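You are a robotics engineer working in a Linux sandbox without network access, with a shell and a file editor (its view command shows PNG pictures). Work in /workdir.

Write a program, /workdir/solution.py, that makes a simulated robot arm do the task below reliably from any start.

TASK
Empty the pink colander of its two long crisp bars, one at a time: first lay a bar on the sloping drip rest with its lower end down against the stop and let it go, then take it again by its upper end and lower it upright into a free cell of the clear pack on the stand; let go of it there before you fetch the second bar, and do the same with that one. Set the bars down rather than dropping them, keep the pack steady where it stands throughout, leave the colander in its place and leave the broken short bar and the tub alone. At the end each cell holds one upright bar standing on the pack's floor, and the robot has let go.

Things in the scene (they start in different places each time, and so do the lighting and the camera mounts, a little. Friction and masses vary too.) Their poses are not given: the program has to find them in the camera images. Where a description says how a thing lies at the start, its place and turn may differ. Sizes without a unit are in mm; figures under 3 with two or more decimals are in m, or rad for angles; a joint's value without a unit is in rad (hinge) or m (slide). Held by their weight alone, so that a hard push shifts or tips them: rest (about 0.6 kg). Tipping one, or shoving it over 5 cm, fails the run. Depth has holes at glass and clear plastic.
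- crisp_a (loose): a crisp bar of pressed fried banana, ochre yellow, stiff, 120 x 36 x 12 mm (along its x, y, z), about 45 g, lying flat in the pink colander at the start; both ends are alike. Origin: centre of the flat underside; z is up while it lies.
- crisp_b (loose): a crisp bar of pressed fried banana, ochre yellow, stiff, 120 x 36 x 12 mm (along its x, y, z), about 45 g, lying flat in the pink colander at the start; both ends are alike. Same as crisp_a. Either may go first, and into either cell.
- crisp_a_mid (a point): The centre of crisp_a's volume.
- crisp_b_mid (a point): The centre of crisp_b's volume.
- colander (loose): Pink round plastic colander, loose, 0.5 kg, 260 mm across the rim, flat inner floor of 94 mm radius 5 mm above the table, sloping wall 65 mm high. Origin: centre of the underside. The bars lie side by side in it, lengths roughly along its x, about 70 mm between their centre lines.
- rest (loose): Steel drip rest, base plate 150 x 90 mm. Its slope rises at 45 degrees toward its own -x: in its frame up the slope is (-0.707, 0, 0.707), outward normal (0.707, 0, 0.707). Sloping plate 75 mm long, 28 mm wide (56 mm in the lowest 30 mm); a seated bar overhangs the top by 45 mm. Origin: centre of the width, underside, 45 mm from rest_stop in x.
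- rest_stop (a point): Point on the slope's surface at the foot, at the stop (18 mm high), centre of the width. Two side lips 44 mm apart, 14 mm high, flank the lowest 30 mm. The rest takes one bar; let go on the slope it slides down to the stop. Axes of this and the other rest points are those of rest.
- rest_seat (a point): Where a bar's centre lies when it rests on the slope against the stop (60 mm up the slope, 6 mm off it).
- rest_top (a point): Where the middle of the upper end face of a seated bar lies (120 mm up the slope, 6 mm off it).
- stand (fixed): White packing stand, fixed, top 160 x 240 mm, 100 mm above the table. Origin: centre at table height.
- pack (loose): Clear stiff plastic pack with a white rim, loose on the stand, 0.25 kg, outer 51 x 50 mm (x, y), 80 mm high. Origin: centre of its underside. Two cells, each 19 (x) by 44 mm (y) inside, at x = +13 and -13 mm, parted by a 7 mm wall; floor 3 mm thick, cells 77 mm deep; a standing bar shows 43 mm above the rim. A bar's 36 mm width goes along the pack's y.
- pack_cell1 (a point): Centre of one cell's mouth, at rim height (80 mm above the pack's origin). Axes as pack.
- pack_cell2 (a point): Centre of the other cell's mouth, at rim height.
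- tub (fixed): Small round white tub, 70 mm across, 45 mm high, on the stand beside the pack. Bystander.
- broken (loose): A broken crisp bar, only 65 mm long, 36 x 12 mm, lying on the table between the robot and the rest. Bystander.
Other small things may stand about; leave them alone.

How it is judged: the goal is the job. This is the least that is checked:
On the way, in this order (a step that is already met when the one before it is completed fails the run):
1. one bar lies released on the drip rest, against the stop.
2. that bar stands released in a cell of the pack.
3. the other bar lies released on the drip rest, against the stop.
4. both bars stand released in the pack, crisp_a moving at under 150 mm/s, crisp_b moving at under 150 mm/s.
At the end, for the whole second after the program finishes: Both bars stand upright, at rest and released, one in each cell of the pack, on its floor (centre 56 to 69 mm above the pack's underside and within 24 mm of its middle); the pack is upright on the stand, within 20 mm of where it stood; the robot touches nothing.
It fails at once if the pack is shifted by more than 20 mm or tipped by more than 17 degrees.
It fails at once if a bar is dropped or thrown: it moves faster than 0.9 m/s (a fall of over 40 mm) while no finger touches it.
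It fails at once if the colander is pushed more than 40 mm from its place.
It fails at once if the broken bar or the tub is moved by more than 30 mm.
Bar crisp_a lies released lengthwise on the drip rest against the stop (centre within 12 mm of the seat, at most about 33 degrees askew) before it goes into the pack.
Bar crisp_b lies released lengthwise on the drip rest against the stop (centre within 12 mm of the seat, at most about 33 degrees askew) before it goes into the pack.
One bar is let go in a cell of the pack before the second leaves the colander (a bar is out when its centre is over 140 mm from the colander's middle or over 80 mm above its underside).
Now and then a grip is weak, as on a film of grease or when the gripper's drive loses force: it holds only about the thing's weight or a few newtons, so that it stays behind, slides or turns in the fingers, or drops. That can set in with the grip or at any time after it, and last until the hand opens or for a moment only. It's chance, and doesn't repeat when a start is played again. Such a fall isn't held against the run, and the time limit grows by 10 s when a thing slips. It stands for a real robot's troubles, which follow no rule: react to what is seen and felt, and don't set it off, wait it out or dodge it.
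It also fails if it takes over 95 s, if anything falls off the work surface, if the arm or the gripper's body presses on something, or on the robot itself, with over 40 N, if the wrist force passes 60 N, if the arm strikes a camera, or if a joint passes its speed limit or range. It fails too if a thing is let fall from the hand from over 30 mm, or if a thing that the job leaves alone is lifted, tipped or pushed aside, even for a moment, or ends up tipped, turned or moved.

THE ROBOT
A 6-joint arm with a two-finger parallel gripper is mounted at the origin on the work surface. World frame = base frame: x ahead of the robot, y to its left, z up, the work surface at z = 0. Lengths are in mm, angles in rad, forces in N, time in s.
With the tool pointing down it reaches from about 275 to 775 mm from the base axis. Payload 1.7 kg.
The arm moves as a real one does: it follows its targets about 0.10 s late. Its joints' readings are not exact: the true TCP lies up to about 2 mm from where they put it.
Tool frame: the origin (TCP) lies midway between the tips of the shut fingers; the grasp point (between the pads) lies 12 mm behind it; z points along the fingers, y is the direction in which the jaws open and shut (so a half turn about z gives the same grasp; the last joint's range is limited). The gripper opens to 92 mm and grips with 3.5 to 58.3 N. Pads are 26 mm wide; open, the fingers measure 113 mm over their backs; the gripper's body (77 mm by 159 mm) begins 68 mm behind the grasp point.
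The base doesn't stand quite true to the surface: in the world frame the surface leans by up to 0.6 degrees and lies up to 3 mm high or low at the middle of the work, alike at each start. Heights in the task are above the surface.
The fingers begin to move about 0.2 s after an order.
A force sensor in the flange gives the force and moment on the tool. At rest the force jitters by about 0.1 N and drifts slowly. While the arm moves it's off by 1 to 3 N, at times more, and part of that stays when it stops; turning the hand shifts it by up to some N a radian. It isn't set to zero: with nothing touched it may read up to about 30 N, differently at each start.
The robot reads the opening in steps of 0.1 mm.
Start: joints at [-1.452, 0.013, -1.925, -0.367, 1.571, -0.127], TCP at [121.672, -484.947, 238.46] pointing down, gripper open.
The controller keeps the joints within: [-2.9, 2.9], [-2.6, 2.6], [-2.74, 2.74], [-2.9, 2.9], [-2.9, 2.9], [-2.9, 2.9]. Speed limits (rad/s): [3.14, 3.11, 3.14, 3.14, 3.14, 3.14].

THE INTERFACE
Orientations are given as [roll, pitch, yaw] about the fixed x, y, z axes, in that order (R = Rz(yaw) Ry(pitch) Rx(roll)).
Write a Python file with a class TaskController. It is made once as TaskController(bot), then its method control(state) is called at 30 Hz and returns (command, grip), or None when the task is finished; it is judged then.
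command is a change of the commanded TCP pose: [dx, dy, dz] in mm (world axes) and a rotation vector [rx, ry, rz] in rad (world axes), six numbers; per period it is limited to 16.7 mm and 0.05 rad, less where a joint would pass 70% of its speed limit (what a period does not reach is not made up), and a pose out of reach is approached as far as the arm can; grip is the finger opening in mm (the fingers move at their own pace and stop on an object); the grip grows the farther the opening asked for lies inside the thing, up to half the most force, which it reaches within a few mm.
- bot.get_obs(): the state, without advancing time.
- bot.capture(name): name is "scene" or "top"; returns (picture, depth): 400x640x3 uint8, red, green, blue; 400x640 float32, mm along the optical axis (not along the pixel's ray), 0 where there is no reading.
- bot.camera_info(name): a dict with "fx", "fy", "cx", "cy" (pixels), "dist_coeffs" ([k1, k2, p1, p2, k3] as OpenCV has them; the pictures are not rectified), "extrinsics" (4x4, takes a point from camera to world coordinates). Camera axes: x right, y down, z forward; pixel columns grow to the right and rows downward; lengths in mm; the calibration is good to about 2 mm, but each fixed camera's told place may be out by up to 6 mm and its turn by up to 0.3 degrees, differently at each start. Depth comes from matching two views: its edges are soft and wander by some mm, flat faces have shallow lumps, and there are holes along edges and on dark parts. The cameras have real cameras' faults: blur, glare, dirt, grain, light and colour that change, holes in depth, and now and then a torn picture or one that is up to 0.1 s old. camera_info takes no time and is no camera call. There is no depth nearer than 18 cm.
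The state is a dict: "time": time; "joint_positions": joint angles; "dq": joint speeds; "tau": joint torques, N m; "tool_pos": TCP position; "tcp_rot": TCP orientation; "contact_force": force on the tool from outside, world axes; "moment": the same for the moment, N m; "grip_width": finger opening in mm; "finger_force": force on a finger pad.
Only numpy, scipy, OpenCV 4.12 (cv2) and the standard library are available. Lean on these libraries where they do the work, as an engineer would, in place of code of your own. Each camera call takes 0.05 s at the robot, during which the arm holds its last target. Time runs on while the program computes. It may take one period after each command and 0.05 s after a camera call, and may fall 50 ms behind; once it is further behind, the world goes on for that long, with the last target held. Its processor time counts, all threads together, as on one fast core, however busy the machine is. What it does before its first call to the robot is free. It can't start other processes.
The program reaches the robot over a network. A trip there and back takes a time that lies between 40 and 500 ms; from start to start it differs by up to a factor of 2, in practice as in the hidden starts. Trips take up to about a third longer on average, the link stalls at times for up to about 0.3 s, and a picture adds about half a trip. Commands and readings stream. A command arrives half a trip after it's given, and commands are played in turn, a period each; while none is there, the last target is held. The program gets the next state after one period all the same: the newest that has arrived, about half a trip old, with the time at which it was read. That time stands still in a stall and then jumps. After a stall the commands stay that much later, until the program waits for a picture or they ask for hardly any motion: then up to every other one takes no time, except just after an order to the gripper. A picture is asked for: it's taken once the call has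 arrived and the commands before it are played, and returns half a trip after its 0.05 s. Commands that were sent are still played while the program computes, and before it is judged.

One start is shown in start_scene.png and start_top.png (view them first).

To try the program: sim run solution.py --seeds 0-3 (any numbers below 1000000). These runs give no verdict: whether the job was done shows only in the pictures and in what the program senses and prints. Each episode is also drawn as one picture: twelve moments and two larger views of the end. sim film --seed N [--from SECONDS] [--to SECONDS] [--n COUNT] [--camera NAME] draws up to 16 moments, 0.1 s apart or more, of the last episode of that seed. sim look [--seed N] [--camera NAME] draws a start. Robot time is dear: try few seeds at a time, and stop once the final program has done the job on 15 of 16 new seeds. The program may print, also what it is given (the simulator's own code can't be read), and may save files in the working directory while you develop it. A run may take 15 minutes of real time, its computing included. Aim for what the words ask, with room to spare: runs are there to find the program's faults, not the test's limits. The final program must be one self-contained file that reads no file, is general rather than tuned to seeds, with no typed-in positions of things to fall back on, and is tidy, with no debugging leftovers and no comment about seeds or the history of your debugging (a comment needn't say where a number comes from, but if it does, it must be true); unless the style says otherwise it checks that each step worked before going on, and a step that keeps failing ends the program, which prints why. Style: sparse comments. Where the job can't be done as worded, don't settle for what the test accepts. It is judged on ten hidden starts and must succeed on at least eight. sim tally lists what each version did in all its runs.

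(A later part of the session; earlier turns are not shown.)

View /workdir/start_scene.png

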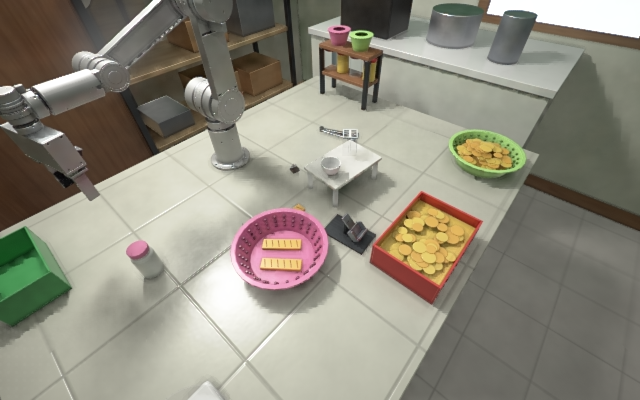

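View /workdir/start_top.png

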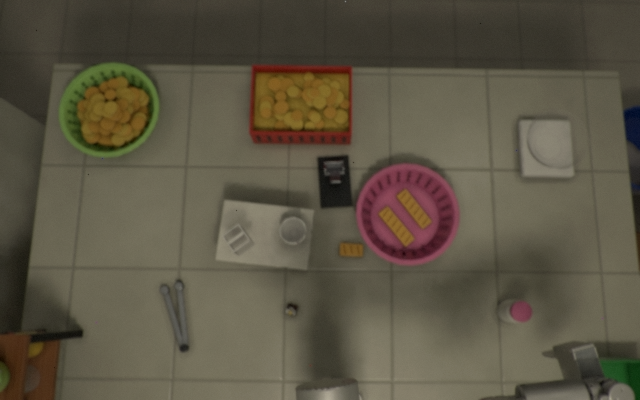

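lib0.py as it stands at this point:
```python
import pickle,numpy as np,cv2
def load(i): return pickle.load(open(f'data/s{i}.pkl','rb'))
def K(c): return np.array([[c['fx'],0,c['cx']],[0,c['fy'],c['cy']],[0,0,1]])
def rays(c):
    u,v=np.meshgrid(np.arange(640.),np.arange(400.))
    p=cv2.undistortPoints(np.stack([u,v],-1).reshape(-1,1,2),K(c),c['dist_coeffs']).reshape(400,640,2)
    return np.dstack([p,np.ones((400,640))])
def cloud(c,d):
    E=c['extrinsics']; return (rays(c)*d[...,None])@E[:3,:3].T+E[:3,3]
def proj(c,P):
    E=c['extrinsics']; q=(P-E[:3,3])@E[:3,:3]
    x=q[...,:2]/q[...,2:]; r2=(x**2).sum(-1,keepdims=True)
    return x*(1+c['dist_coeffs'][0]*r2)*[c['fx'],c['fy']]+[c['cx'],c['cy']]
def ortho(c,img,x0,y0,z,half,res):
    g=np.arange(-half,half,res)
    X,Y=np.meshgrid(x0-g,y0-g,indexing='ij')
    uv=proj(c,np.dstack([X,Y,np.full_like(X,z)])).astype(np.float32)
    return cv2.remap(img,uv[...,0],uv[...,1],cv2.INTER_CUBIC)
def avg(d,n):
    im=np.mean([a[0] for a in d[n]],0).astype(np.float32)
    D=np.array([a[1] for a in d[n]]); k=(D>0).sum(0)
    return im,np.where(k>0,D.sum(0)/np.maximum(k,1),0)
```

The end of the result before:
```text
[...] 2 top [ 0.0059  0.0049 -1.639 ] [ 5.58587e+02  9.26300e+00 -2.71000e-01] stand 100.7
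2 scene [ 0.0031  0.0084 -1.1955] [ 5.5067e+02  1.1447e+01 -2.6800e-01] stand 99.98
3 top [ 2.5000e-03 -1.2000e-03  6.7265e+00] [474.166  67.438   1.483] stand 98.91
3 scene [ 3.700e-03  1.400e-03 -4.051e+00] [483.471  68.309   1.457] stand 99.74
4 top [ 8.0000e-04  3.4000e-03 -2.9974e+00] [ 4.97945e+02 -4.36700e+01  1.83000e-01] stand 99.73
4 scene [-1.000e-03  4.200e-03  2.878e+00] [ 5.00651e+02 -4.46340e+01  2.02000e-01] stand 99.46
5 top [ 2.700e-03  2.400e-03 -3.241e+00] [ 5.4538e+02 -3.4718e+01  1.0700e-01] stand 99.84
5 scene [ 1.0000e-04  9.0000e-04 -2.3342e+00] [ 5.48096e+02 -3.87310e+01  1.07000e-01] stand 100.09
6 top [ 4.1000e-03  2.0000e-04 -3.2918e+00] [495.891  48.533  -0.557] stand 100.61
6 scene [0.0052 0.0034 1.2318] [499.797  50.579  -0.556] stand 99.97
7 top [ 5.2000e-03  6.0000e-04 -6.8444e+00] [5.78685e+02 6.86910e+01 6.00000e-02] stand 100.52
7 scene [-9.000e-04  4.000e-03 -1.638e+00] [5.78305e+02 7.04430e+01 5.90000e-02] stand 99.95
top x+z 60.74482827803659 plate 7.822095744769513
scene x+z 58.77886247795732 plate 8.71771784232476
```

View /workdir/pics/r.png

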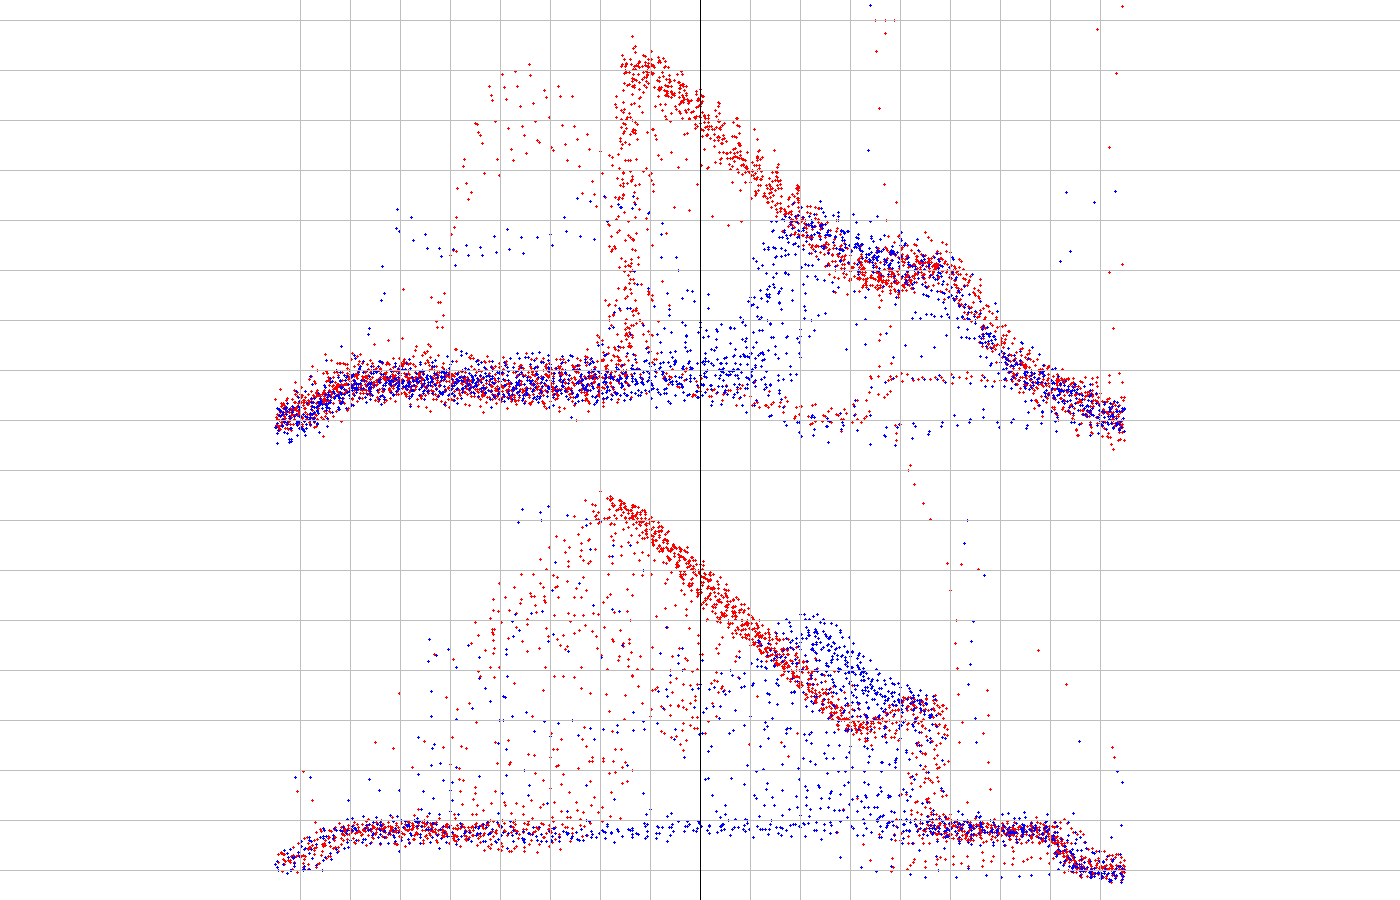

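```bash
cd /workdir; cat > p1.py <<'E'
"""Move two crisp bars from the colander, by way of the drip rest, into the pack.

Box models are fitted to both cameras' pictures. The fits feed one Gaussian estimate of the
things' poses, the cameras' errors and the bar's pose in the hand; contact ends each set-down.
"""
import cv2
import numpy as np
from scipy.optimize import least_squares
from scipy.special import ndtr

cv2.setNumThreads(1)


def pose(shift=(0, 0, 0), turn=(0, 0, 0)):
    T = np.eye(4)
    T[:3, :3] = cv2.Rodrigues(np.array(turn, float))[0]
    T[:3, 3] = shift
    return T


def from_axes(x, y, origin):
    T = pose(origin)
    T[:3, :3] = np.column_stack([x, y, np.cross(x, y)])
    return T


def inv(T):
    out = np.eye(4)
    out[:3, :3] = T[:3, :3].T
    out[:3, 3] = -T[:3, 3] @ T[:3, :3]
    return out


def apply(T, points):
    return np.asarray(points) @ T[:3, :3].T + T[:3, 3]


def twist(T):
    return np.concatenate([T[:3, 3], Rotation.from_matrix(T[:3, :3]).as_rotvec()])


def corners(lo, hi):
    return np.array([[x, y, z] for x in (lo[0], hi[0]) for y in (lo[1], hi[1])
                     for z in (lo[2], hi[2])], float)


def disc(radius):
    return cv2.getStructuringElement(cv2.MORPH_ELLIPSE, (2 * radius + 1, 2 * radius + 1))


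def grow(mask, radius):
    return cv2.dilate(mask.astype(np.uint8), disc(radius)) > 0


def blobs(mask, least):
    count, labels, stats, _ = cv2.connectedComponentsWithStats(mask.astype(np.uint8))
    area = stats[:, cv2.CC_STAT_AREA]
    return [labels == k for k in sorted(range(1, count), key=lambda k: -area[k]) if area[k] >= least]


class Shape:
    """Boxes in parts; the faces of a part that look the same way share one shade."""

    FACES = [[0, 1, 3, 2], [4, 6, 7, 5], [0, 4, 5, 1], [2, 3, 7, 6], [0, 2, 6, 4], [1, 5, 7, 3]]
    NORMALS = np.array([[-1, 0, 0], [1, 0, 0], [0, -1, 0], [0, 1, 0], [0, 0, -1], [0, 0, 1]], float)

    def __init__(self, *parts):
        boxes = [(k, corners(*box)) for k, part in enumerate(parts) for box in part]
        self.quads = np.concatenate([points[self.FACES] for _, points in boxes])
        self.normals = np.tile(self.NORMALS, (len(boxes), 1))
        self.shades = np.concatenate([6 * k + np.arange(6) for k, _ in boxes])


# A bar's frame: origin at its centre, x toward its lower end, z into what it lies on.
BAR_HALF = np.array([60.0, 18.0, 6.0])
BAR_BOX = corners(-BAR_HALF, BAR_HALF)
BAR = Shape([(-BAR_HALF, BAR_HALF)])
COLANDER_FLOOR, COLANDER_RADIUS = 5.0, 130.0

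# The rest's frame here lies under the centre of its base plate.
S45 = np.sqrt(0.5)
PLATE = Shape([((-75, -45, 0), (75, 45, 8))])
SLOPE = from_axes((S45, 0, -S45), (0, -1, 0), (35, 0, 24.5))
SEAT = SLOPE @ pose((-60, 0, -6))
CRADLE = [apply(SLOPE, corners((-75, -14, 0), (0, 14, 5))), apply(SLOPE, corners((-30, -28, -18), (5, 28, 5))),
          corners((-12, -14, 8), (40, 14, 30))]

# The pack's frame here lies at the centre of its rim.
STAND_HEIGHT, PACK_HEIGHT, CELL_DEPTH, CELL_X = 100.0, 80.0, 77.0, 13.0
RIM = Shape([((-25.5, -25, -3), (-22.5, 25, 0)), ((22.5, -25, -3), (25.5, 25, 0)),
             ((-22.5, -25, -3), (22.5, -22, 0)), ((-22.5, 22, -3), (22.5, 25, 0)),
             ((-3.5, -22, -3), (3.5, 22, 0))])

HAND_BODY = corners((-38.5, -79.5, -190), (38.5, 79.5, -80))
PAD_BEHIND_TCP = 12.0


def fingers(opening):
    half = opening / 2
    return [corners((-13, side * half, -80), (13, side * (half + 10.5), 0)) for side in (-1, 1)]


class Failure(Exception):
    pass


class Camera:
    def __init__(self, name, info):
        self.name = name
        self.matrix = np.array([[info["fx"], 0, info["cx"]], [0, info["fy"], info["cy"]], [0, 0, 1]])
        self.distortion = np.array(info["dist_coeffs"], float)
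        self.told = np.array(info["extrinsics"], float)
        grid = np.dstack(np.meshgrid(np.arange(640.0), np.arange(400.0)))
        flat = cv2.undistortPoints(grid.reshape(-1, 1, 2), self.matrix, self.distortion)
        self.rays = np.dstack([flat.reshape(400, 640, 2), np.ones((400, 640))]).astype(np.float32)

    def project(self, points):
        pixels = cv2.projectPoints(points.reshape(-1, 3), np.zeros(3), np.zeros(3), self.matrix, self.distortion)[0]
        return pixels.reshape(points.shape[:-1] + (2,))


class Belief:
    """Gaussian estimate of all that is uncertain, in named blocks."""

    PRIORS = {"top": [4] * 3 + [0.0025] * 3, "scene": [4] * 3 + [0.0025] * 3,
              "table": [2.2, 0.005, 0.005], "arm": [0.7] * 3,
              "rest": [1] * 3, "pack": [1] * 3, "bar": [1] * 6, "held": [1] * 6}
    MIDDLE = (500.0, 0.0)

    def __init__(self):
        ends = np.cumsum([len(sigma) for sigma in self.PRIORS.values()])
        self.at = {name: slice(end - len(sigma), end) for (name, sigma), end in zip(self.PRIORS.items(), ends)}
        self.mean = np.zeros(ends[-1])
        self.cov = np.diag(np.concatenate(list(self.PRIORS.values())) ** 2)

    def block(self, name, x=None):
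        return (self.mean if x is None else x)[self.at[name]]

    def loosen(self, name, sigma):
        self.cov[self.at[name], self.at[name]] += np.diag(np.square(sigma))

    def reset(self, name, mean, sigma):
        self.mean[self.at[name]] = mean
        self.cov[self.at[name], :] = self.cov[:, self.at[name]] = 0
        self.loosen(name, sigma)

    def update(self, residual, gate=np.inf):
        """Fuse whitened residuals unless their chi-square passes the gate; return the chi-square."""
        root = np.linalg.cholesky(self.cov)
        fit = least_squares(lambda z: np.concatenate([z, residual(self.mean + root @ z)]),
                            np.zeros(len(self.mean)), ftol=1e-3, max_nfev=12, x_scale=100.0)
        if 2 * fit.cost < gate:
            self.mean = self.mean + root @ fit.x
            self.cov = root @ np.linalg.inv(fit.jac.T @ fit.jac) @ root.T
        return 2 * fit.cost

    def camera(self, camera, x=None):
        error = self.block(camera.name, x)
        return camera.told @ pose(error[:3], error[3:])

    def table(self, x=None):
        height, roll, pitch = self.block("table", x)
        return pose((*self.MIDDLE, height), (roll, pitch, 0)) @ pose(-np.append(self.MIDDLE, 0))

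    def rest(self, x=None):
        px, py, yaw = self.block("rest", x)
        return self.table(x) @ pose((px, py, 0), (0, 0, yaw))

    def pack(self, x=None):
        px, py, yaw = self.block("pack", x)
        return self.table(x) @ pose((px, py, STAND_HEIGHT + PACK_HEIGHT), (0, 0, yaw))

    def offset(self, name, x=None):
        value = self.block(name, x)
        return pose(value[:3], value[3:])

    def arm(self, x=None):
        return pose(self.block("arm", x))


class View:
    """One camera's picture of a still scene, balanced so that the table is grey."""

    def __init__(self, camera, frames, belief):
        self.camera, self.belief = camera, belief
        colour = np.mean([frame[0] for frame in frames], axis=0, dtype=np.float32)
        depths = np.array([frame[1] for frame in frames])
        readings = np.count_nonzero(depths, axis=0)
        self.valid = 2 * readings > len(frames)
        self.depth = np.where(self.valid, depths.sum(axis=0) / np.maximum(readings, 1), 0).astype(np.float32)
        self.local = camera.rays * self.depth[..., None]
        self.locate()
        self.colour = colour / np.median(colour[self.ground(12)][::7], axis=0)
        self.grey = self.colour.mean(axis=2)
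        self.ochre = self.colour @ np.float32([0.46, 0.54, -1])

    def locate(self):
        """Put the depth points into the table's frame, by the present estimate."""
        self.points = cv2.transform(self.local, (inv(self.belief.table()) @ self.belief.camera(self.camera))[:3])
        x, y, self.height = cv2.split(self.points)
        self.workspace = (x > 150) & (x * x + y * y < 800 ** 2) & self.valid

    def ground(self, tolerance):
        return self.workspace & (np.abs(self.height) < tolerance)

    def yellow(self):
        red, green, blue = cv2.split(cv2.GaussianBlur(self.colour, (0, 0), 0.8))
        return (green - blue > 0.25 * red) & (green > 0.6 * red) & (green < 0.97 * red) & (red > 0.25)

    def pixels(self, points):
        return self.camera.project(apply(inv(self.belief.camera(self.camera)), points))

    def outline(self, solids):
        mask = np.zeros(self.depth.shape, np.uint8)
        for solid in solids:
            cv2.fillConvexPoly(mask, cv2.convexHull(np.int32(16 * self.pixels(solid))), 1, shift=4)
        return mask > 0

    def rectify(self, image, centre, half, step):
        """Resample an image onto a level grid; rows run along the table's y, columns along its x."""
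        ticks = np.arange(-half, half + step / 2, step)
        x, y = np.meshgrid(ticks, ticks)
        grid = apply(self.belief.table(), np.dstack([x, y, 0 * x]) + centre)
        return cv2.remap(image.astype(np.float32), np.float32(self.pixels(grid)), None, cv2.INTER_LINEAR)

    def fit(self, shape, guess, sigma, image, hidden, scales, use_depth=False):
        """Fit a blurred, flat-shaded drawing of a shape to the image.

        Both are high-passed, at each of the scales in turn, so that shadows don't pull the edges.
        """
        camera = self.camera
        start = inv(self.belief.camera(camera)) @ guess
        step, sigma = np.zeros(6), np.asarray(sigma, float)
        for scale in scales:
            T = start @ pose(step[:3], step[3:])
            facing = np.einsum("fk,fk->f", inv(T)[:3, 3] - shape.quads[:, 0], shape.normals) > 0.03 * T[2, 3]
            quads, shades = shape.quads[facing], shape.shades[facing]
            members = np.float32(np.unique(shades)[:, None] == shades)
            drawn = camera.project(apply(T, quads)).reshape(-1, 2)
            margin = int(min(scale, 4) + 2)
            lo = np.maximum(drawn.min(axis=0).astype(int) - margin, 0)
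            hi = np.minimum(drawn.max(axis=0).astype(int) + margin + 2, (640, 400))
            if np.any(hi - lo < 5):
                return None
            window = np.s_[lo[1]:hi[1], lo[0]:hi[0]]
            area = np.zeros((hi - lo)[::-1], np.uint8)
            cv2.fillConvexPoly(area, cv2.convexHull(np.int32(np.round(drawn - lo))), 1)
            used = grow(area, margin) & ~hidden[window]
            seen = np.count_nonzero(used & (area > 0)) / max(np.count_nonzero(area), 1)
            if seen < 0.15:
                return None
            uv = np.float32(np.argwhere(used)[:, ::-1] + lo)
            weight = cv2.GaussianBlur(np.float32(used), (0, 0), scale)[used]

            def high_pass(values):
                canvas = np.zeros(used.shape, np.float32)
                canvas[used] = values
                return values - cv2.GaussianBlur(canvas, (0, 0), scale)[used] / weight

            def coverage(T):
                points = np.float32(camera.project(apply(T, quads)))
                edges = np.roll(points, -1, axis=1) - points
                inward = edges[..., ::-1] * np.float32([1, -1]) / np.linalg.norm(edges, axis=2, keepdims=True)
                inside = ndtr((inward @ uv.T - (inward * points).sum(axis=2, keepdims=True)) / BLUR[camera.name])
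                return members @ (np.maximum(inside[:, 0] + inside[:, 2] - 1, 0)
                                  * np.maximum(inside[:, 1] + inside[:, 3] - 1, 0))

            target = high_pass(image[window][used])
            spread = target.std() + 1e-6
            cover = coverage(T)
            main = np.argmax(cover.sum(axis=1))
            core = np.zeros(used.shape, np.uint8)
            core[used] = cover[main] > 0.9
            core = (cv2.erode(core, disc(2), borderValue=0) > 0) & self.valid[window] & use_depth
            surface = self.local[window][core]
            face = np.flatnonzero(facing)[np.argmax(members[main])]

            def mismatch(T):
                basis = np.column_stack([high_pass(layer) for layer in coverage(T)]).astype(float)
                levels = np.linalg.solve(basis.T @ basis + 0.05 * np.eye(len(members)), basis.T @ target)
                return (basis @ levels - target) / spread

            def evidence(step):
                T = start @ pose(step[:3], step[3:])
                off_face = (apply(inv(T), surface) - shape.quads[face, 0]) @ shape.normals[face]
                return np.concatenate([np.arcsinh(2 * mismatch(T)) / 3,
                                       np.arcsinh(off_face / 4) * 1.5 / np.sqrt(len(surface) + 10)])

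            def jacobian(step):
                base = evidence(step)
                nudges = np.diag([0.1] * 3 + [0.002] * 3)
                return np.vstack([np.column_stack([(evidence(step + d) - base) / d.sum() for d in nudges]),
                                  np.diag(1 / sigma)])

            result = least_squares(lambda s: np.concatenate([evidence(s), s / sigma]), step, jacobian,
                                   x_scale=[3] * 3 + [0.06] * 3, ftol=2e-3, max_nfev=10)
            step = result.x
        T = start @ pose(step[:3], step[3:])
        if DEBUG is not None: DEBUG.append((self, shape, T, window, used, target, mismatch(T)*spread, image))
        information = result.jac[:-6].T @ result.jac[:-6] + np.diag([1e-4] * 3 + [1] * 3)
        return Sighting(camera, T, np.linalg.inv(information), 1 - np.mean(mismatch(T) ** 2), seen)


BLUR = {"top": 1.0, "scene": 0.7}
DEBUG = None


class Sighting:
    """A shape's pose in one camera's frame, how well it matched and how much of it showed."""

    def __init__(self, camera, T, cov, match, seen):
        self.camera, self.T, self.match, self.seen = camera, T, match, seen
        ray = T[:3, 3] @ T[:3, :3] / np.linalg.norm(T[:3, 3])
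        along = np.outer(ray, ray)
        cov[:3, :3] += 0.35 ** 2 * np.eye(3) + 4.0 ** 2 * along
        cov[3:, 3:] += 0.005 ** 2 * along + 0.015 ** 2 * (np.eye(3) - along)
        self.whiten = np.linalg.inv(np.linalg.cholesky(cov))

    def residual(self, belief, x, world):
        return self.whiten @ twist(inv(belief.camera(self.camera, x) @ self.T) @ world)


def match_turned(layers, step):
    """Best (x, y, yaw) about the grid's centre for a list of (image, template) pairs."""
    size = layers[0][1].shape[0]
    best = (-np.inf, None)
    for yaw in np.arange(-180, 180, 5.0):
        turn = cv2.getRotationMatrix2D(((size - 1) / 2, (size - 1) / 2), -yaw, 1)
        score = sum(cv2.matchTemplate(image, cv2.warpAffine(template, turn, (size, size)), cv2.TM_CCORR)
                    for image, template in layers)
        _, peak, _, where = cv2.minMaxLoc(score)
        if peak > best[0]:
            best = (peak, np.append((np.array(where) - (len(score) - 1) / 2) * step, np.radians(yaw)))
    return best


def contrast(inside, outside):
    return np.float32(inside / inside.sum() - outside / outside.sum())


class Scene:
    """Finds the things in the views and keeps the belief up to date."""

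    def __init__(self):
        self.belief = Belief()
        self.colander = None

    def fuse(self, sightings, world, gate=np.inf):
        return self.belief.update(
            lambda x: np.concatenate([s.residual(self.belief, x, world(x)) for s in sightings]), gate)

    def survey(self, top, side):
        for view in (top, side):
            self.level(view)
        for view in (top, side):
            view.locate()
        self.find_colander(top)
        self.find_rest(top, side)
        for view in (top, side):
            view.locate()
        self.find_pack(top, side)
        for view in (top, side):
            view.locate()

    def level(self, view):
        belief = self.belief
        flat = ~grow(~view.ground(18), 4)
        points, local = view.points[flat][::5], view.local[flat][::5]
        design = np.column_stack([points[:, :2], np.ones(len(points))])
        keep = np.ones(len(points), bool)
        for _ in range(5):
            error = points[:, 2] - design @ np.linalg.lstsq(design[keep], points[keep, 2], rcond=None)[0]
            keep = np.abs(error) < 2.5 * error[keep].std()
        local = local[keep]
        scale = 0.4 * np.sqrt(len(local))
        belief.update(lambda x: apply(inv(belief.table(x)) @ belief.camera(view.camera, x), local)[:, 2] / scale)

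    def find_colander(self, top):
        red, green, blue = cv2.split(top.colour)
        pink = (red > 1.4 * green) & (blue > 1.12 * green) & top.workspace
        for blob in blobs(pink, 1500):
            rim = top.points[blob & (top.height > 45) & (top.height < 80)]
            if len(rim) > 200:
                fit = least_squares(lambda c: np.linalg.norm(rim[:, :2] - c, axis=1) - (COLANDER_RADIUS - 10),
                                    rim[:, :2].mean(axis=0), loss="soft_l1", f_scale=5)
                if np.median(np.abs(fit.fun)) < 10:
                    self.colander = fit.x
                    return
        raise Failure("the colander is not in view")

    def find_rest(self, top, side):
        belief, step = self.belief, 5.0
        dark = np.clip(1 - cv2.max(top.grey, top.colour[..., 0]), 0, 1)
        raised = (top.height > 18) & (top.height < 85) & (dark > 0.2) & top.workspace
        low = top.height < 18
        centre = np.append(belief.MIDDLE, 8)
        x, y = np.meshgrid(*[np.arange(-100, 101, step)] * 2)
        plate, border = (abs(x) < 75) & (abs(y) < 45), (abs(x) < 90) & (abs(y) < 60)
        cradle = (x > 0) & (x < 50) & (abs(y) < 22)
        score, found = match_turned([
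            (top.rectify(dark * low, centre, 450, step), contrast(plate & ~grow(cradle, 2), border & ~plate)),
            (top.rectify(raised, centre, 450, step), 0.5 * contrast(cradle, plate & ~cradle))], step)
        print('rest', score, found)
        if score < 0.3:
            raise Failure("the drip rest is not in view")
        belief.reset("rest", found + np.append(centre[:2], 0), [10, 10, 0.1])
        for view in (top, side):
            hidden = view.outline([apply(belief.rest(), part) for part in CRADLE]) | (view.height > 25)
            sighting = view.fit(PLATE, belief.rest(), [8, 8, 1, 0.01, 0.01, 0.1], view.grey, grow(hidden, 2), (8, 2))
            if sighting and sighting.match > 0.4:
                print('rest', view.camera.name, sighting.match, sighting.seen, self.fuse([sighting], belief.rest, GATE))
            elif view is top:
                raise Failure("the drip rest's plate can't be made out")

    def find_pack(self, top, side):
        belief, step = self.belief, 1.5
        rim_height = STAND_HEIGHT + PACK_HEIGHT
        stand = top.workspace & (np.abs(top.height - STAND_HEIGHT) < 8)
        stands = blobs(~grow(~stand, 2), 1500)
        if not stands:
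            raise Failure("the stand is not in view")
        rim = grow(stands[0], 22) & top.workspace & (np.abs(top.height - rim_height) < 22) & grow(~top.valid, 2)
        if np.count_nonzero(rim) < 10:
            raise Failure("there is no pack on the stand")
        centre = np.append(np.median(top.points[rim][:, :2], axis=0), rim_height)
        x, y = np.meshgrid(*[np.arange(-42, 43, step)] * 2)
        cells = (abs(abs(x) - CELL_X) < 9.5) & (abs(y) < 22)
        walls = (abs(x) < 25.6) & (abs(y) < 25.6) & ~cells
        template = contrast(walls, (abs(x) < 31) & (abs(y) < 31) & ~walls)
        evidence = 0
        for view in (top, side):
            ridges = view.rectify(view.grey - cv2.GaussianBlur(view.grey, (0, 0), 2.5), centre, 66, step)
            evidence += np.tanh(ridges / (2 * ridges.std())) + view.rectify(
                view.valid & (np.abs(view.height - rim_height) < 25), centre, 66, step)
        score, found = match_turned([(evidence, template)], step)
        print('pack', score, found)
        belief.reset("pack", found + np.append(centre[:2], 0), [5, 5, 0.1])
        if not self.track_pack((top, side), []):
            raise Failure("the pack's rim can't be made out")

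    def track_pack(self, views, solids):
        found = False
        for view in views:
            sighting = view.fit(RIM, self.belief.pack(), [4, 4, 1, 0.01, 0.01, 0.1], view.grey,
                                grow(view.outline(solids), 2), (2.5, 1.5))
            if sighting and sighting.match > 0.3:
                chi = self.fuse([sighting], self.belief.pack, GATE)
                print('pack', view.camera.name, sighting.match, sighting.seen, chi)
                found |= chi < GATE
        return found

GATE = 30.0
E
sed -i 's/^from scipy.special import ndtr/from scipy.spatial.transform import Rotation\nfrom scipy.special import ndtr/' p1.py
cat > dbg.py <<'E'
import numpy as np, cv2
def tile(S, rec, size=200):
    view, shape, T, window, used, target, mis, image = rec
    def sq(a):
        h,w=a.shape[:2]; k=size/max(h,w); a=cv2.resize(a,None,fx=k,fy=k,interpolation=cv2.INTER_NEAREST)[:size,:size]
        o=np.zeros((size,size,3),np.uint8); o[:a.shape[0],:a.shape[1]]=a; return o,k
    c=view.colour[window]; o,k=sq(np.uint8(np.clip(c/np.percentile(c,98)*240,0,255))[...,::-1].copy())
    f=np.einsum("fk,fk->f", S.inv(T)[:3, 3] - shape.quads[:, 0], shape.normals) > 0
    q=(view.camera.project(S.apply(T,shape.quads[f]))-[window[1].start-.5,window[0].start-.5])*k
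    cv2.polylines(o,np.int32(q*16),True,(255,0,0),1,cv2.LINE_AA,4)
    out=[o]
    for v in (target,mis):
        a=np.zeros(used.shape+(3,),np.uint8); a[...,0]=90; a[used]=np.clip(128+v/target.std()*40,0,255)[:,None]; out.append(sq(a)[0])
    return np.hstack(out)
def sheet(S, recs, name, cols=3, size=200):
    t=[tile(S,r,size) for r in recs]
    while len(t)%cols: t.append(0*t[0])
    cv2.imwrite(name,np.vstack([np.hstack(t[i:i+cols]) for i in range(0,len(t),cols)]))
E
cat > t1.py <<'E'
import p1 as S, dbg, time, numpy as np
from lib0 import load
np.set_printoptions(precision=3,suppress=True,linewidth=160)
S.DEBUG=[]
for i in range(8):
    d=load(i); print('--',i); sc=S.Scene()
    cams=[S.Camera(n,d[n+'_info']) for n in('top','scene')]
    t=time.process_time()
    vs=[S.View(c,d[c.name][:3],sc.belief) for c in cams]; t1=time.process_time()
    sc.survey(*vs); print(t1-t,time.process_time()-t1, sc.colander,[sc.belief.block(n) for n in('table','rest','pack')])
dbg.sheet(S,[r for r in S.DEBUG if r[1] is S.RIM],'pics/f1.png',2,220)
dbg.sheet(S,[r for r in S.DEBUG if r[1] is S.PLATE],'pics/f2.png',2,220)
E
OMP_NUM_THREADS=1 python3 t1.py
```

```text
-- 0
rest 0.791989803314209 [ 70.    -60.      0.087]
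rest top 0.8979427081105941 0.582903040734366 0.05975353709248827
rest scene 0.6609574355676842 0.581973581973582 0.6774395576265276
pack 2.5077104568481445 [ 6.     0.    -1.309]
pack top 0.7804707792629092 1.0 0.16148677703643888
pack scene 0.7838156168459781 1.0 3.2247904372004106
0.026105070000000008 0.381862613 [483.39  282.025] [array([ 0.746,  0.004, -0.001]), array([567.719, -62.972,   0.1  ]), array([ 528.431, -222.578,   -1.271])]
-- 1
rest 0.8096138834953308 [110. -65.   0.]
rest top 0.9092055933467943 0.613705275924803 0.15663911181020018
rest scene 0.6091037908334324 0.331399564902103 1.3896233147507409
pack 1.6892515420913696 [1.5   3.    1.658]
pack top 0.573222160572816 1.0 0.2255349401720066
pack scene 0.6839368774312644 1.0 0.27283491893502054
0.03884061999999999 0.37889898200000016 [ 573.026 -248.723] [array([-1.935,  0.007, -0.002]), array([610.086, -64.62 ,  -0.022]), array([527.226, 395.968,   1.677])]
-- 2
rest 0.8951939344406128 [55.    10.    -0.262]
rest top 0.8896171305221968 0.5453474676089517 0.04646572978439189
rest scene 0.7893052808828522 0.50187265917603 1.6500989670301107
pack 2.196730613708496 [3.    1.5   1.396]
pack top 0.6543739928254027 1.0 0.12870481948942275
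pack scene 0.6594694384200628 1.0 2.0506168333144137
0.03147032400000005 0.448777985 [480.482 361.898] [array([-0.946,  0.005, -0.003]), array([552.983,  11.042,  -0.271]), array([ 414.964, -316.664,    1.418])]
-- 3
rest 0.6874922513961792 [-30.     35.     -0.087]
rest top 0.7491540279327947 0.5388101983002833 0.22416921115281552
rest scene 0.7749675589762132 0.5165421558164355 0.8187531444183397
pack 1.3473483324050903 [10.5    7.5    2.007]
pack top 0.4916762263359399 1.0 0.24015320180918856
pack scene 0.8001502696307061 1.0 2.543736195507947
0.028626472000000014 0.38058448300000003 [ 519.313 -203.93 ] [array([ 0.56 ,  0.001, -0.002]), array([471.086,  37.597,  -0.125]), array([609.756, 259.531,   2.023])]
-- 4
rest 0.7992168068885803 [  0.    -45.      0.175]
rest top 0.9211269375270095 0.5227272727272727 0.06783519438459916
rest scene 0.8746594955653629 0.5190194420963652 0.9224763470669627
pack 2.450951337814331 [ 7.5   -6.    -2.007]
pack top 0.6960672311296677 1.0 0.1850573124158735
pack scene 0.7250622270425313 1.0 2.278593119944273
0.03315450499999972 0.3866394080000002 [464.12  320.706] [array([-0.247,  0.003, -0.001]), array([499.876, -43.682,   0.188]), array([ 484.016, -270.301,   -2.04 ])]
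-- 5
rest 0.8338964581489563 [ 45.    -35.      0.087]
rest top 0.9054570100735296 0.6182237600922722 0.07988538516366615
rest scene 0.6204612935158034 0.570198105081826 0.1568996481597391
pack 1.7587580680847168 [ 3.     6.    -2.094]
pack top 0.678021855204464 1.0 0.04433590400700291
pack scene 0.691365662087719 1.0 2.814977245676051
0.027312810999999826 0.3507108400000001 [ 517.782 -294.06 ] [array([-1.045,  0.002, -0.001]), array([545.42 , -35.161,   0.111]), array([589.895, 351.555,  -2.103])]
-- 6
rest 0.8118219375610352 [ 0.    50.    -0.524]
rest top 0.9050216675416292 0.4806157354618016 0.2697833338797251
rest scene 0.8936609499103009 0.3738219895287958 0.4163966834661637
pack 2.2360687255859375 [ 6.    -1.5   -1.571]
pack top 0.5678483370648899 1.0 0.24974677670517278
pack scene 0.608646415270502 1.0 1.497551357644676
0.02906198300000007 0.4112644460000001 [458.555 358.988] [array([-0.659,  0.001, -0.004]), array([497.756,  48.866,  -0.558]), array([ 583.089, -148.85 ,   -1.567])]
-- 7
rest 0.7563930153846741 [80. 70.  0.]
rest top 0.8373972361067415 0.6035087719298246 0.5704960045079628
rest scene 0.9043785499726849 0.41132075471698115 0.7739213591247776
pack 1.9320147037506104 [ 3.     3.    -1.571]
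pack top 0.5279478203102433 1.0 0.3652131377205224
pack scene 0.7440635642061295 1.0 0.5144013202921647
0.027854162000000127 0.3879014789999995 [ 406.312 -313.186] [array([-1.933,  0.002, -0.003]), array([578.173,  71.058,   0.059]), array([472.753, 443.982,  -1.626])]
```

View /workdir/pics/f1.png

View /workdir/pics/f2.png

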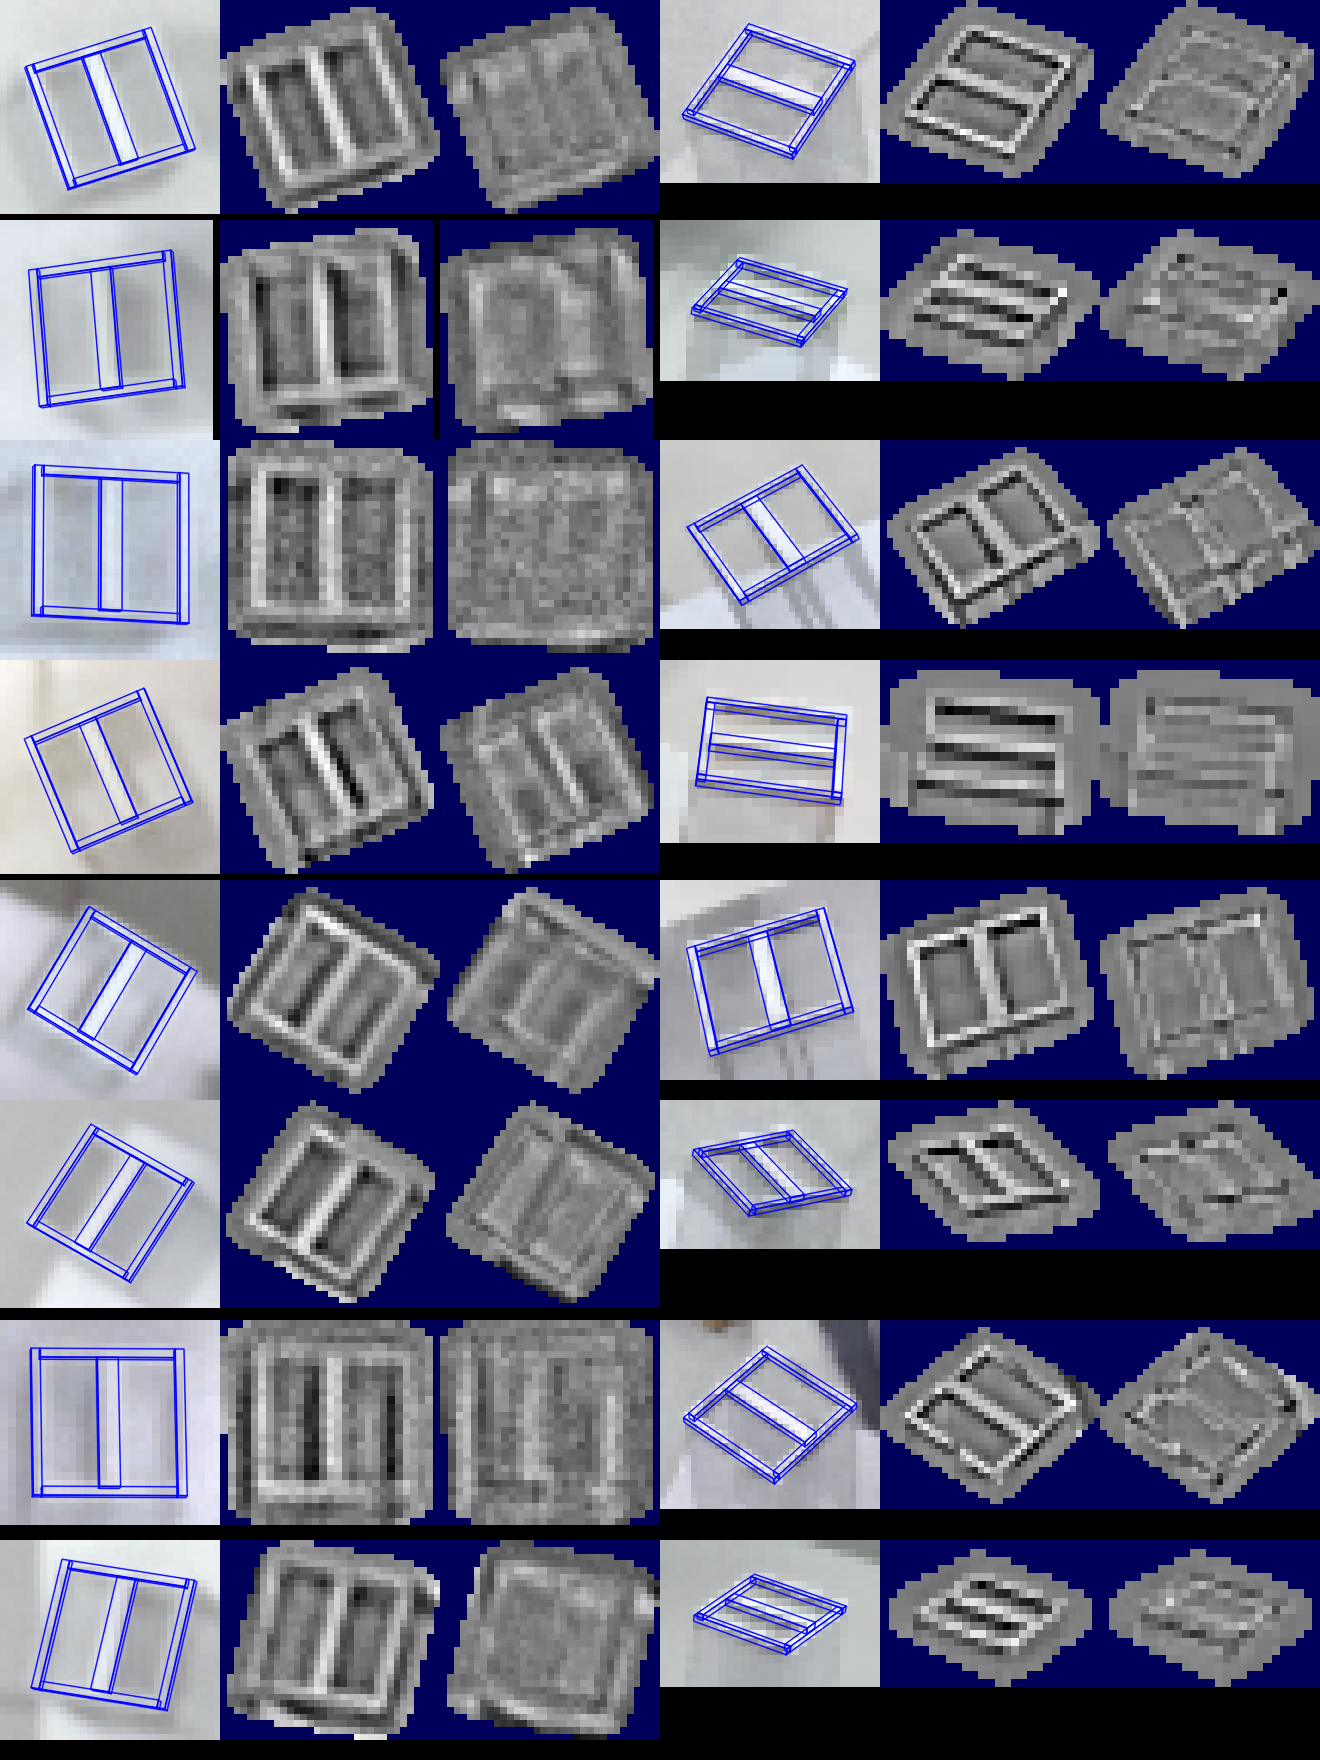

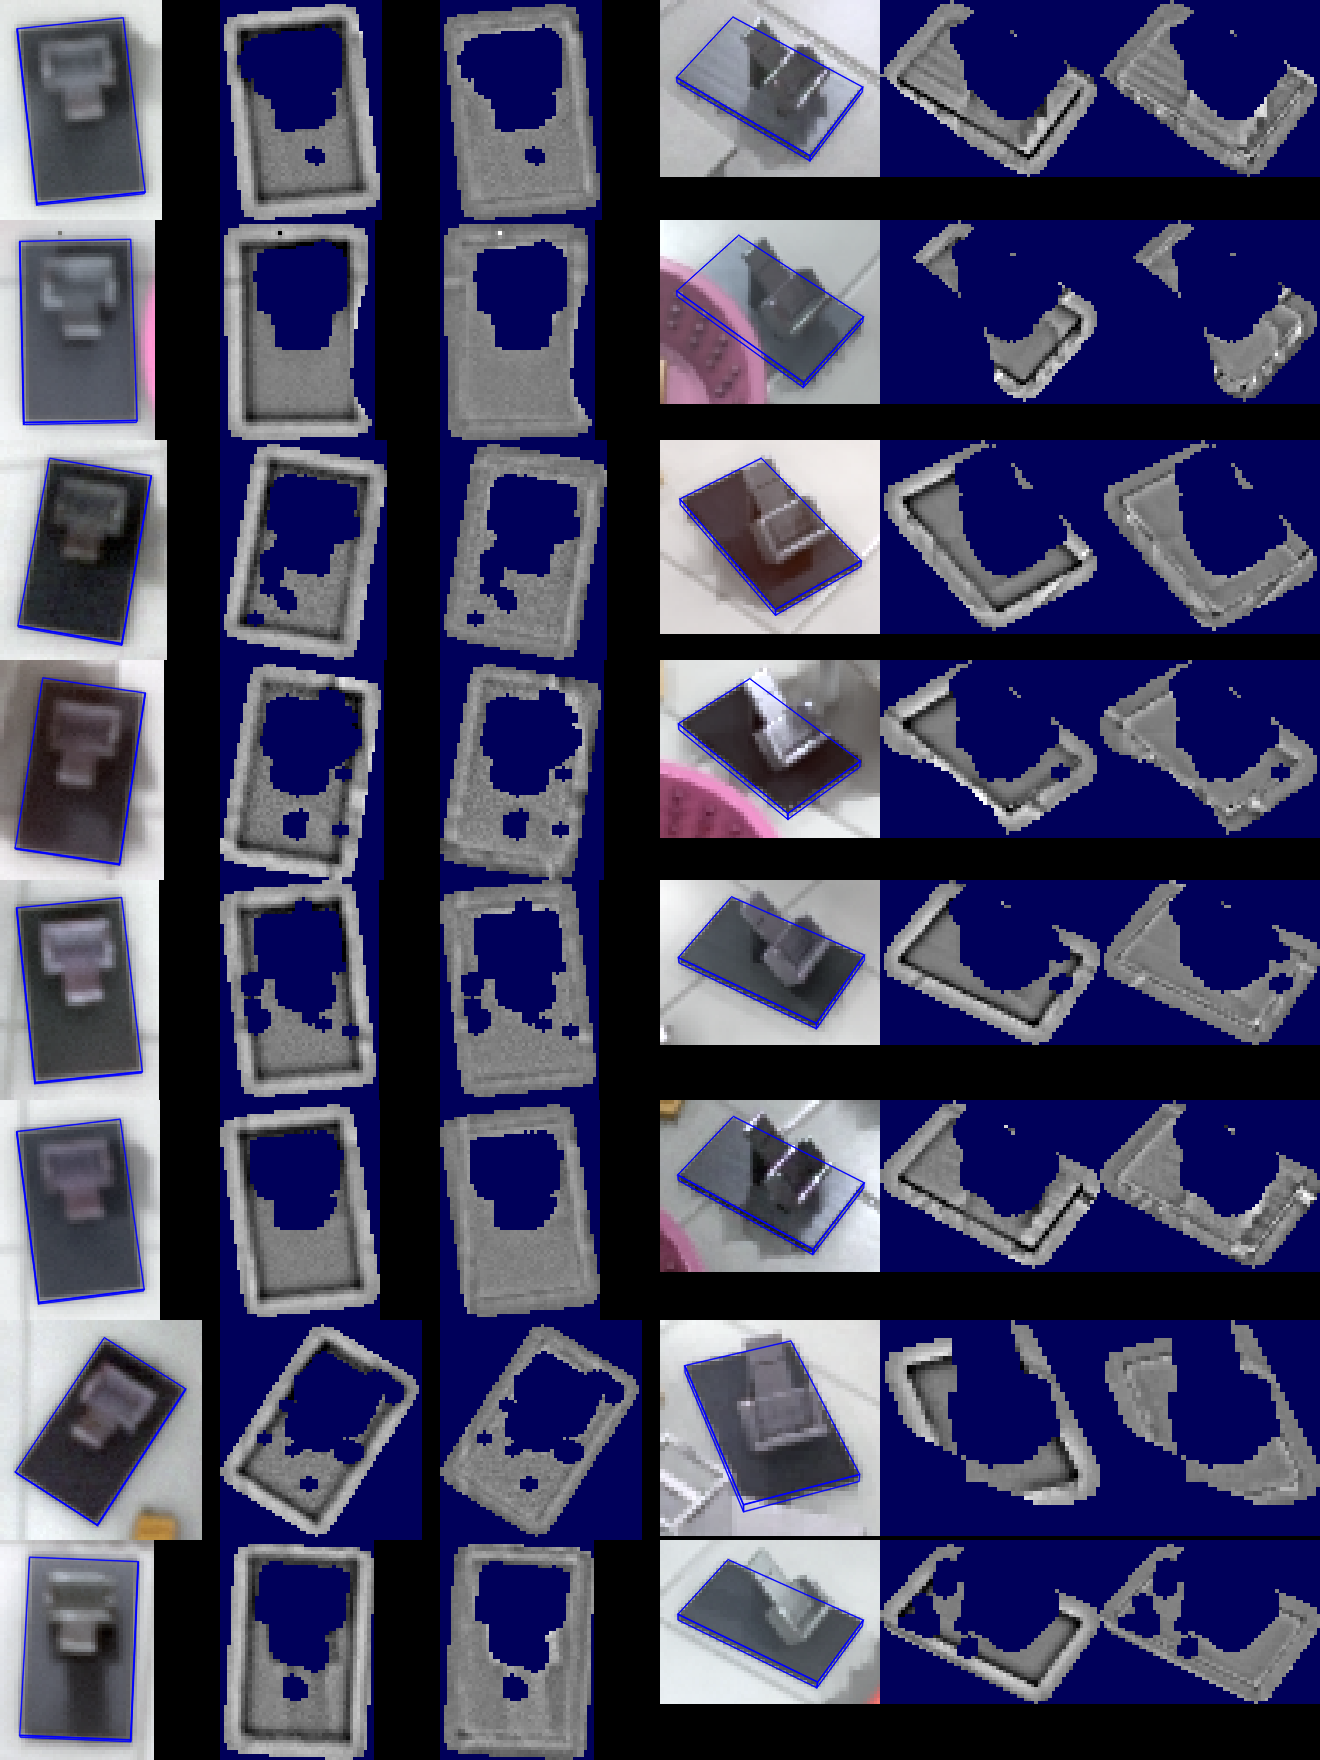

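```bash
cd /workdir; cat > t2.py <<'E'
import p1 as S, dbg, time, numpy as np, io, contextlib
from lib0 import load
np.set_printoptions(precision=3,suppress=True,linewidth=160)
L=[]
for i in range(8):
    d=load(i); sc=S.Scene()
    cams=[S.Camera(n,d[n+'_info']) for n in('top','scene')]
    vs=[S.View(c,d[c.name][:3],sc.belief) for c in cams]
    with contextlib.redirect_stdout(io.StringIO()): sc.survey(*vs)
    L.append((sc,vs))
def rim(h,o=0,up=0):
    return [((-25.5-o, -25-o, -h), (-22.5, 25+o, up)), ((22.5, -25-o, -h), (25.5+o, 25+o, up)),((-22.5, -25-o, -h), (22.5, -22, up)), ((-22.5, 22, -h), (22.5, 25+o, up)),((-3.5, -22, -h), (3.5, 22, up))]
def ev(name,shape):
    M=[];E=[]
    for sc,vs in L:
        ss=[v.fit(shape,sc.belief.pack(),[4,4,1,.01,.01,.1],v.grey,np.zeros((400,640),bool),(2.5,1.5)) for v in vs]
        M.append([s.match for s in ss]); E.append([S.twist(S.inv(sc.belief.pack())@sc.belief.camera(s.camera)@s.T)[[0,1,5]] for s in ss])
    E=np.array(E); print(name,np.mean(M,0),np.sqrt((E**2).mean(0)).ravel(), 'yawdiff',np.std(E[:,0,2]-E[:,1,2]).round(4))
for h in(2,3,4,5,6): ev(('h',h),S.Shape(rim(h)))
for o in(0.3,0.6,1): ev(('o',o),S.Shape(rim(4,o)))
for b in((.8,.4),(.9,.5),(1.1,.6),(1.25,.8)):
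    S.BLUR.update(top=b[0],scene=b[1]); ev(b,S.Shape(rim(4)))
E
OMP_NUM_THREADS=1 python3 t2.py
```

```text
('h', 2) [0.61  0.687] [0.538 0.374 0.004 0.636 0.555 0.009] yawdiff 0.0113
('h', 3) [0.627 0.712] [0.226 0.294 0.007 0.447 0.311 0.01 ] yawdiff 0.0156
('h', 4) [0.635 0.725] [0.551 0.896 0.015 0.509 0.273 0.012] yawdiff 0.0249
('h', 5) [0.651 0.728] [0.602 0.966 0.014 0.735 0.425 0.012] yawdiff 0.0246
('h', 6) [0.658 0.726] [0.625 1.014 0.013 0.994 0.617 0.013] yawdiff 0.0246
('o', 0.3) [0.647 0.736] [0.527 0.643 0.014 0.545 0.318 0.012] yawdiff 0.0252
('o', 0.6) [0.646 0.737] [0.548 0.614 0.014 0.581 0.419 0.012] yawdiff 0.0249
('o', 1) [0.634 0.729] [0.605 0.576 0.014 0.628 0.556 0.01 ] yawdiff 0.0227
(0.8, 0.4) [0.634 0.762] [0.434 0.307 0.008 0.541 0.356 0.013] yawdiff 0.0192
(0.9, 0.5) [0.639 0.778] [0.473 0.618 0.011 0.516 0.297 0.011] yawdiff 0.0203
(1.1, 0.6) [0.622 0.763] [0.586 0.936 0.019 0.497 0.251 0.012] yawdiff 0.0294
(1.25, 0.8) [0.584 0.673] [0.616 0.955 0.024 0.517 0.287 0.01 ] yawdiff 0.0323
```

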